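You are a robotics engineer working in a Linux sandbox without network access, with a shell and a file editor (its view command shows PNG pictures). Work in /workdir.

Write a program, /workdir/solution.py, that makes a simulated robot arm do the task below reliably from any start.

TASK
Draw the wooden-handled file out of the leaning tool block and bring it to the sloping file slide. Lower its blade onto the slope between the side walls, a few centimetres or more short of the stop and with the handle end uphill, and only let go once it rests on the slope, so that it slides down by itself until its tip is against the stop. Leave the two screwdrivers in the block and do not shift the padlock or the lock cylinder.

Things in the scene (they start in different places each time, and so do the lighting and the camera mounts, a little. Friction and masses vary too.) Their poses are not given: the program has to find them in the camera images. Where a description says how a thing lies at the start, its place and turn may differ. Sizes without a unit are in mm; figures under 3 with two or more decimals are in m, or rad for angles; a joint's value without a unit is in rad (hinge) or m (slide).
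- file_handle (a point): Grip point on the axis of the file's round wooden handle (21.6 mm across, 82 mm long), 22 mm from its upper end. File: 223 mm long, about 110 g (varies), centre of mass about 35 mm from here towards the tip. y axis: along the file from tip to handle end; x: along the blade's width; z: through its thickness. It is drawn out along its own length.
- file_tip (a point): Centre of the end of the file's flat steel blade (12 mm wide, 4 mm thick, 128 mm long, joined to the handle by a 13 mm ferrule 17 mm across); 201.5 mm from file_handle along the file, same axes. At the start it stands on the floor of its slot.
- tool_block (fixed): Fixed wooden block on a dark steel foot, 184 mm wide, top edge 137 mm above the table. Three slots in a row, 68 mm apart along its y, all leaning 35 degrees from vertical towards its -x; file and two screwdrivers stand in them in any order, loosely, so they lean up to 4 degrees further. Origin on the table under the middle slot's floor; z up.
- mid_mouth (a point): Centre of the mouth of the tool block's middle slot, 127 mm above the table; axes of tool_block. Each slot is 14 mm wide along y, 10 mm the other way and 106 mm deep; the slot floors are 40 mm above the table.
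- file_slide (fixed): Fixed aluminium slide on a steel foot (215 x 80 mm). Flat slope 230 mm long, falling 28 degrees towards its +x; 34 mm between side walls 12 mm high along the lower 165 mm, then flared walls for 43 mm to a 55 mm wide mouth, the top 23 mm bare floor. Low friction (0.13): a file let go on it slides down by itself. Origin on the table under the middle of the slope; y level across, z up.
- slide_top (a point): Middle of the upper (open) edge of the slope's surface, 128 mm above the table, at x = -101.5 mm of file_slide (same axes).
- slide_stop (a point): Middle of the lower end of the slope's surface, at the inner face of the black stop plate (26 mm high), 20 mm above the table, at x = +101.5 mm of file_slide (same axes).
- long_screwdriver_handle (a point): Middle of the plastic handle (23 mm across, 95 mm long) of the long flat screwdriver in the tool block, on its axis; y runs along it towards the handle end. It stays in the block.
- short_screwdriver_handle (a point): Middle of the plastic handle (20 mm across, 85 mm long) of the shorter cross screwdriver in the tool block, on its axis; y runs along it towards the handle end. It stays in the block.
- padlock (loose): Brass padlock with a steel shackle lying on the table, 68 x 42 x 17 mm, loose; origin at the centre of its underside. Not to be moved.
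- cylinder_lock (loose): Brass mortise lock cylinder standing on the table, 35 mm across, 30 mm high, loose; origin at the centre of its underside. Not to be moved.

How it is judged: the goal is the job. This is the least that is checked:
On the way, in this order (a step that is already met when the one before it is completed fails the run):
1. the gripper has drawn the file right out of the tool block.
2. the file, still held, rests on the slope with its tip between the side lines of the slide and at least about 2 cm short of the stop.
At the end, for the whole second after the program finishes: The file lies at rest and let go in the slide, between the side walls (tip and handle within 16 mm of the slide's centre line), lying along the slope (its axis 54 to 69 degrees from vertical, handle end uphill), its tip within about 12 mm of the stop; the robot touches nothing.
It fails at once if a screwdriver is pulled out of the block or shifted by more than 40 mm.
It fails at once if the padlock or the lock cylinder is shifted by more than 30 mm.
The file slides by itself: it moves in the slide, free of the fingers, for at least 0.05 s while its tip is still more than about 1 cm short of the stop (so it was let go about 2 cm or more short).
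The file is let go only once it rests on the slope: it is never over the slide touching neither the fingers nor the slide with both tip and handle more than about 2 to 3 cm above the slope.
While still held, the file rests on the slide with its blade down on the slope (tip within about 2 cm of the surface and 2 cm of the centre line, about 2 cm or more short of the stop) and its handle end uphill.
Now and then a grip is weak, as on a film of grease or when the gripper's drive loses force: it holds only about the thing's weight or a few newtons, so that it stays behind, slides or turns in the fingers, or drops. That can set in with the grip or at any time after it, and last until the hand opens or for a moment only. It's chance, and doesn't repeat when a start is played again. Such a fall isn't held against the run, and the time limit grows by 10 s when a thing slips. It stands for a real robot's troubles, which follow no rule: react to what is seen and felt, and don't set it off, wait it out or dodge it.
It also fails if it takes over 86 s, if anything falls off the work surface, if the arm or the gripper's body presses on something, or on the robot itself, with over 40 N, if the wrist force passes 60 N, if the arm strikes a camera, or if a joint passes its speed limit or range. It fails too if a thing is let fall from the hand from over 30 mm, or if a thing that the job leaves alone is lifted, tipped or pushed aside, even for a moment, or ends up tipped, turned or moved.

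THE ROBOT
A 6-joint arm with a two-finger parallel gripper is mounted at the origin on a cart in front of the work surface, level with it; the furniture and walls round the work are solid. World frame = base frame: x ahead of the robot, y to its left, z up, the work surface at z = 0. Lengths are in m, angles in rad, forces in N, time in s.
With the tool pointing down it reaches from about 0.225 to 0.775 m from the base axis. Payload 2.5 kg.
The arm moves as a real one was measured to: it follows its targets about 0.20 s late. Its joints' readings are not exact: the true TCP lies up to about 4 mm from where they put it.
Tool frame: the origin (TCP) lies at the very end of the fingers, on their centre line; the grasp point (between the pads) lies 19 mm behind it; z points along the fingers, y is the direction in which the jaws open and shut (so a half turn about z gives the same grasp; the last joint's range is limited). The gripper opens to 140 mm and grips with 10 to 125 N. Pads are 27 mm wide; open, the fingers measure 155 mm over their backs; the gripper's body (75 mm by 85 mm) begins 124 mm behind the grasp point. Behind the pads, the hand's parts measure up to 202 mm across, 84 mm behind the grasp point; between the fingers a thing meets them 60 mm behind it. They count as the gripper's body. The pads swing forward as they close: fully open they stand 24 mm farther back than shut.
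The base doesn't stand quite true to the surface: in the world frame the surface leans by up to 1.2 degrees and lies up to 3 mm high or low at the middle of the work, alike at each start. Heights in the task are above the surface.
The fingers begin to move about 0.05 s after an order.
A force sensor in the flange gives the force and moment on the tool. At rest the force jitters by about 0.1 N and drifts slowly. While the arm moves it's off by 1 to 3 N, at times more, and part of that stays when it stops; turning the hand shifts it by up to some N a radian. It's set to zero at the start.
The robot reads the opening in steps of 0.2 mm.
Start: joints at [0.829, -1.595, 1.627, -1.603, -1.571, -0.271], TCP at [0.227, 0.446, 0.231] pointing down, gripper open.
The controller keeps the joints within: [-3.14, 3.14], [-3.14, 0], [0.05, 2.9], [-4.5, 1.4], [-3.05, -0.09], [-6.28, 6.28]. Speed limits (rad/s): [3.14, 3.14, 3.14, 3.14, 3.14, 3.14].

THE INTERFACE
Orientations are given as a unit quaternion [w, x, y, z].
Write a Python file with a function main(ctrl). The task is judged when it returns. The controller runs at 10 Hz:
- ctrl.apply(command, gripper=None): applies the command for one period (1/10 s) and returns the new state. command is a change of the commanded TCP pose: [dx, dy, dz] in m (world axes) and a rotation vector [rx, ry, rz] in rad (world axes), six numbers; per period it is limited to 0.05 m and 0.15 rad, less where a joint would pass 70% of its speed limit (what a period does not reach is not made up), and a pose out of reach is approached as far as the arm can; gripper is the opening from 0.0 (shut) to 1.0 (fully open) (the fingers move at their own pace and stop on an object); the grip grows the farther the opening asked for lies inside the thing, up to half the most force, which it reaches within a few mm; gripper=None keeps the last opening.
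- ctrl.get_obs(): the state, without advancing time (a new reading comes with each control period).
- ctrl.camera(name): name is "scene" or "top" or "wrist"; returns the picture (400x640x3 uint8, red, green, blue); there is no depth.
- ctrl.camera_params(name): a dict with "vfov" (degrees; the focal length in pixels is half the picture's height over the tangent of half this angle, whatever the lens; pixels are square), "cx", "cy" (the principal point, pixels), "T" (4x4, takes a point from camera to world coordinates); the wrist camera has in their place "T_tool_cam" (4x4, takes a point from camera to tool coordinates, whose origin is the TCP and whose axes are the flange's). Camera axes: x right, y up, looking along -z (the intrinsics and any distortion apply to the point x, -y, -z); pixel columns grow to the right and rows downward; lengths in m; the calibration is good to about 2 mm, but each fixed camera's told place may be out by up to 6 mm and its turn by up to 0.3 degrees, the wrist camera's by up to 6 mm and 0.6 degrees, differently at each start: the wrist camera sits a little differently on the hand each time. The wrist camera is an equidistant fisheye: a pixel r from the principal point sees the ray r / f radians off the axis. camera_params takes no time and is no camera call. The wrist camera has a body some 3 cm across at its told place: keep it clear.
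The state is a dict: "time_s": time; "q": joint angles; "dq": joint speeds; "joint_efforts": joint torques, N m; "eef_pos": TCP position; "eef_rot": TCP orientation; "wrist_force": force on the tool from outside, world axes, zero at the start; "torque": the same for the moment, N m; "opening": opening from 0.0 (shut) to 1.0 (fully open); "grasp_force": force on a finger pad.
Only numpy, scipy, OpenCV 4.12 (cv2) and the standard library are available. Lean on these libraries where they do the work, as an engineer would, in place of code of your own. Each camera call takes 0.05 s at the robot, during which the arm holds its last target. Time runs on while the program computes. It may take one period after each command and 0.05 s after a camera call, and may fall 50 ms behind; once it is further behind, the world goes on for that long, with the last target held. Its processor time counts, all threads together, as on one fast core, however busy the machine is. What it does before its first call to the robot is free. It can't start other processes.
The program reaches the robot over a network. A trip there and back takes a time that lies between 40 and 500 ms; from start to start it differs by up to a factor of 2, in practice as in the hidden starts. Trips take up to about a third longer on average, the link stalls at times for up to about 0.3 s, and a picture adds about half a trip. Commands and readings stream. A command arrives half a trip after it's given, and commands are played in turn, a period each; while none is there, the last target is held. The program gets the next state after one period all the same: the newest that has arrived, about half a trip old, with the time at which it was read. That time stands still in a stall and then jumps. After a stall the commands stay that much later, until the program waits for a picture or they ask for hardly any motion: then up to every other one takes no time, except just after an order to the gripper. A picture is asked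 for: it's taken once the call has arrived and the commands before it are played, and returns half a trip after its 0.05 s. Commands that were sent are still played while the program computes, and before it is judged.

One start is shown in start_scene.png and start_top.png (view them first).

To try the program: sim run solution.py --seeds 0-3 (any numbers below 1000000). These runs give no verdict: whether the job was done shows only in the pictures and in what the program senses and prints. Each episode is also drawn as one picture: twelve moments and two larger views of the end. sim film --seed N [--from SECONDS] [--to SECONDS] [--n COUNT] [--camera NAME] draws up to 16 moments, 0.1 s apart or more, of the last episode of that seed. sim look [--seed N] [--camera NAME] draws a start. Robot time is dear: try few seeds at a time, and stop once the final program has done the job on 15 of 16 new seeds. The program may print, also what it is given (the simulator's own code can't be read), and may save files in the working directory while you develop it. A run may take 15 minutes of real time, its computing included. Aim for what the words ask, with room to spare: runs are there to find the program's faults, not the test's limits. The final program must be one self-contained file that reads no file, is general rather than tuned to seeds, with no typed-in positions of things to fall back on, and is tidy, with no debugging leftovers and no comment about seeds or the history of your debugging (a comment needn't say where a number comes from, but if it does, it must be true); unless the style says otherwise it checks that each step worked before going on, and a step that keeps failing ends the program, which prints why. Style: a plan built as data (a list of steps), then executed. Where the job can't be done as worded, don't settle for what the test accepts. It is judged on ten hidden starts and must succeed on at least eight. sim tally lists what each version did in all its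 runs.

View /workdir/start_scene.png

View /workdir/start_top.png

```bash
cd /workdir; ls -la; sim --help; sim run --help; sim look --help; sim film --help; nproc; python3 -V
```

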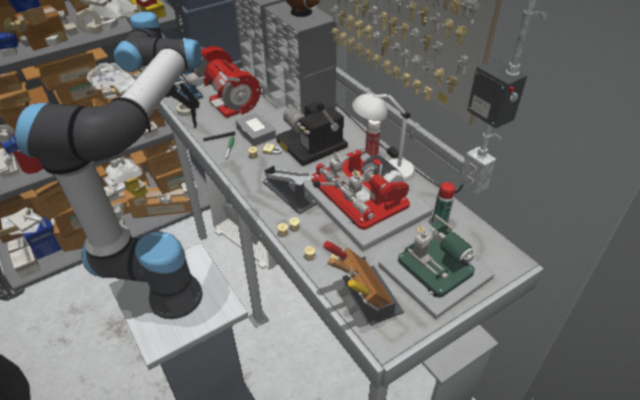

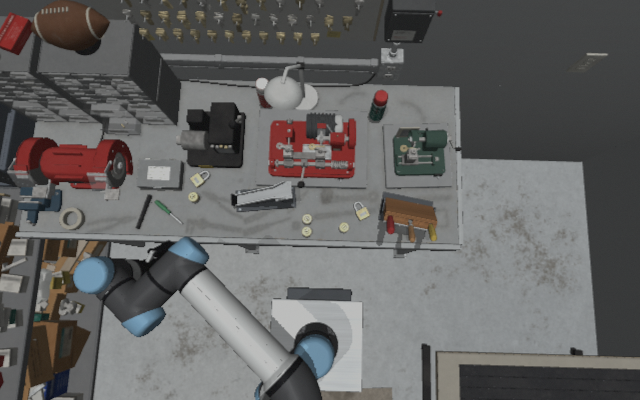

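```text
total 708
drwxr-xr-x  3 agent agent   4096 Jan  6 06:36 .
drwxr-xr-x 23 root  root    4096 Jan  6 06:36 ..
drwxr-xr-x  2 agent agent   4096 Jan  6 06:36 pics
-rw-r--r--  1 agent agent 379891 Jan  1  1970 start_scene.png
-rw-r--r--  1 agent agent 328585 Jan  1  1970 start_top.png
usage: sim [-h] {run,look,film,tally} ...

positional arguments:
  {run,look,film,tally}

options:
  -h, --help            show this help message and exit
usage: sim run [-h] [--seeds SEEDS] [--film] program

positional arguments:
  program

options:
  -h, --help     show this help message and exit
  --seeds SEEDS
  --film
usage: sim look [-h] [--seed SEED] [--camera CAMERA]

options:
  -h, --help       show this help message and exit
  --seed SEED
  --camera CAMERA
usage: sim film [-h] [--seed SEED] [--from START] [--to STOP] [--n N]
                [--camera CAMERA]

options:
  -h, --help       show this help message and exit
  --seed SEED
  --from START
  --to STOP
  --n N
  --camera CAMERA
4
Python 3.13.15
```

```bash
cd /workdir; for s in 0 1 2 3 4 5; do sim look --seed $s --camera top; done; sim look --seed 0 --camera wrist; sim look --seed 0; ls pics; python3 -c "import matplotlib; print('mpl')"; pip list 2>/dev/null
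```

```text
picture: /workdir/pics/look_1.png
picture: /workdir/pics/look_2.png
picture: /workdir/pics/look_3.png
picture: /workdir/pics/look_4.png
picture: /workdir/pics/look_5.png
picture: /workdir/pics/look_6.png
picture: /workdir/pics/look_7.png
picture: /workdir/pics/look_8.png
look_1.png
look_2.png
look_3.png
look_4.png
look_5.png
look_6.png
look_7.png
look_8.png
Traceback (most recent call last):
  File "<string>", line 1, in <module>
    import matplotlib; print('mpl')
    ^^^^^^^^^^^^^^^^^
ModuleNotFoundError: No module named 'matplotlib'
```

```bash
cd /workdir; python3 -c "
import cv2,numpy as np
ims=[cv2.imread(f'pics/look_{i}.png') for i in range(1,9)]
print([i.shape for i in ims])
c=[cv2.resize(i[60:280,120:500],None,fx=2.2,fy=2.2,interpolation=cv2.INTER_CUBIC) for i in ims[:6]]
cv2.imwrite('m.png',np.vstack([np.hstack(c[i:i+2]) for i in (0,2,4)]))
"
```

View /workdir/m.png

View /workdir/pics/look_7.png

```text
[(400, 640, 3), (400, 640, 3), (400, 640, 3), (400, 640, 3), (400, 640, 3), (400, 640, 3), (400, 640, 3), (400, 640, 3)]
```

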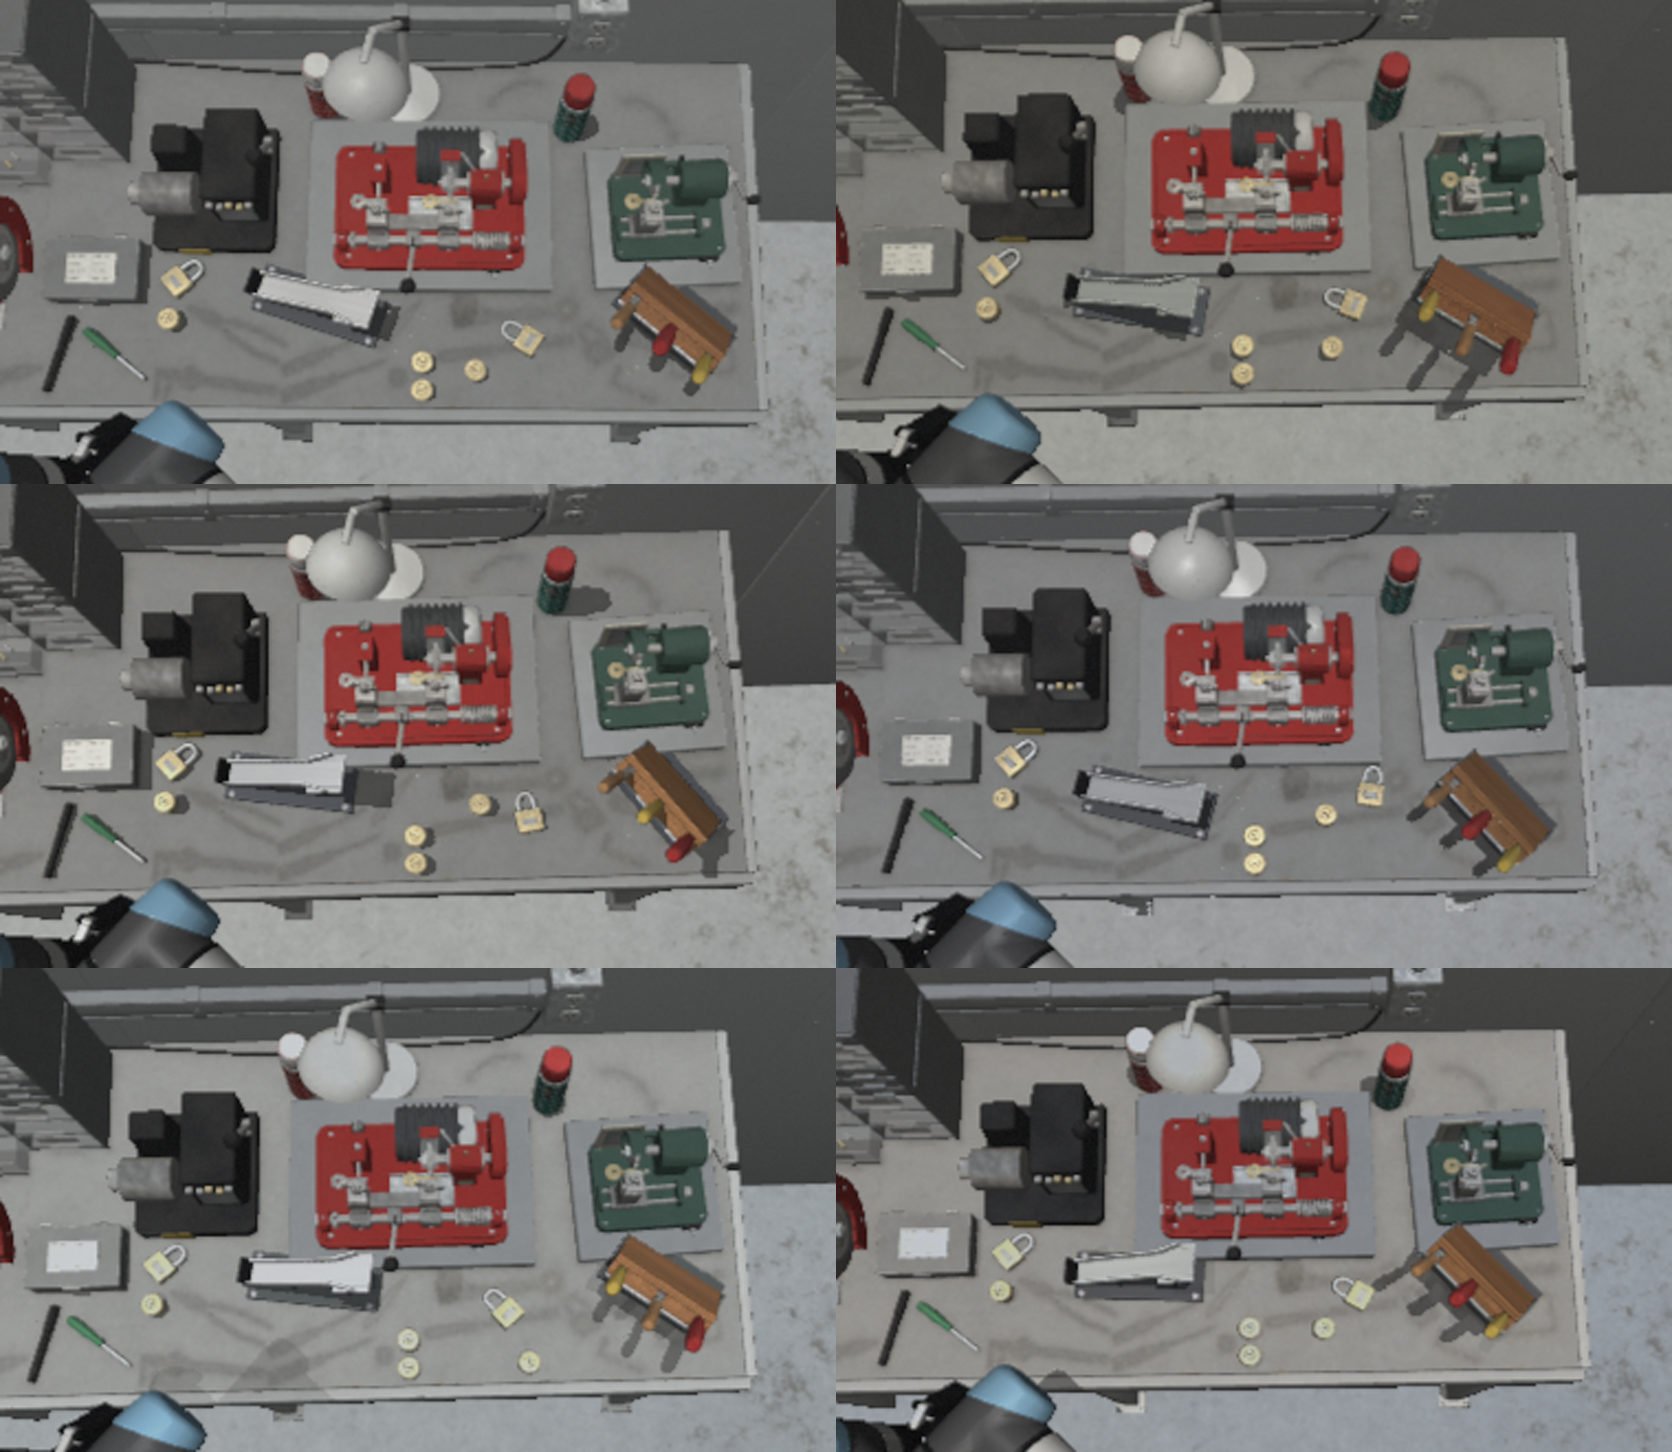

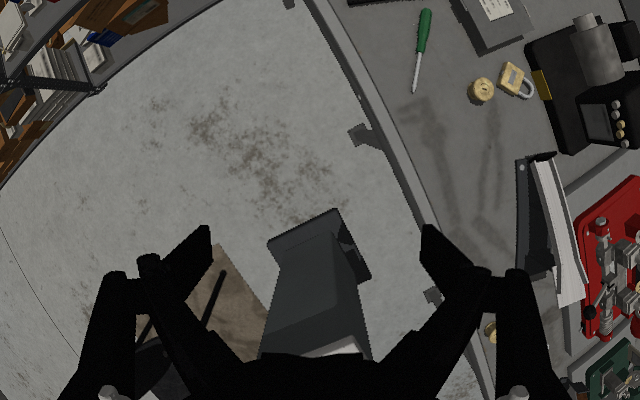

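```bash
cd /workdir; mkdir -p data; cat > probe.py <<'E'
import numpy as np, cv2, pickle, time
def main(ctrl):
    np.set_printoptions(precision=4,suppress=True)
    o=ctrl.get_obs(); print(o)
    d={}
    for n in ("scene","top","wrist"):
        p=ctrl.camera_params(n); print(n,p)
        d[n]=(ctrl.camera(n),p); print(ctrl.get_obs()['time_s'])
    d['obs']=o
    import os
    k=len(os.listdir('data'))
    pickle.dump(d,open(f'data/p{k}.pkl','wb'))
E
sim run probe.py --seeds 0; ls data pics
```

```text
seed 0: ran (2.71 s)
  peaks (forces smoothed over 0.04 s; joint_speed as a share of its limit): {'wrist_N': 0.03, 'joint_speed': 0.0}
  printed:
    {'time_s': 0.0, 'q': array([ 0.8287, -1.5945,  1.6272, -1.6035, -1.5708, -0.2714]), 'dq': array([ 0.0005, -0.0001, -0.0006, -0.0004, -0.0004,  0.0001]), 'joint_efforts': array([  0.0132, -22.306 , -23.7226,  -2.6508,   0.0077,   0.0017]), 'eef_pos': array([0.2268, 0.4456, 0.2312]), 'eef_rot': array([ 0.    ,  0.8525,  0.5227, -0.    ]), 'wrist_force': array([0., 0., 0.]), 'torque': array([-0.    , -0.0007,  0.0004]), 'grasp_force': 0.0, 'opening': 1.0006857142857142}
    scene {'vfov': 41.929902926811, 'cx': 312.77111732804605, 'cy': 204.77720440337413, 'T': array([[ 0.8517,  0.3812, -0.3596, -0.1255],
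           [-0.5237,  0.5952, -0.6095, -0.9821],
           [-0.0184,  0.7074,  0.7065,  1.2472],
           [ 0.    ,  0.    ,  0.    ,  1.    ]])}
    0.325
    top {'vfov': 52.80287426718929, 'cx': 323.816651638189, 'cy': 209.759473602001, 'T': array([[ 0.0026,  0.9844, -0.1759,  0.2362],
           [-0.9999,  0.0053,  0.0151,  0.0235],
           [ 0.0158,  0.1758,  0.9843,  1.4297],
           [ 0.    ,  0.    ,  0.    ,  1.    ]])}
    0.7667
    wrist {'vfov': 62.87540884911729, 'cx': 321.4371372381423, 'cy': 196.35854857334184, 'T_tool_cam': array([[ 0.0001,  0.9755,  0.2199,  0.0722],
           [ 1.    , -0.0001, -0.    ,  0.0051],
           [ 0.    ,  0.2199, -0.9755, -0.2232],
           [ 0.    ,  0.    ,  0.    ,  1.    ]])}
    1.275
1 run
data:
p0.pkl

pics:
look_1.png
look_2.png
look_3.png
look_4.png
look_5.png
look_6.png
look_7.png
look_8.png
```

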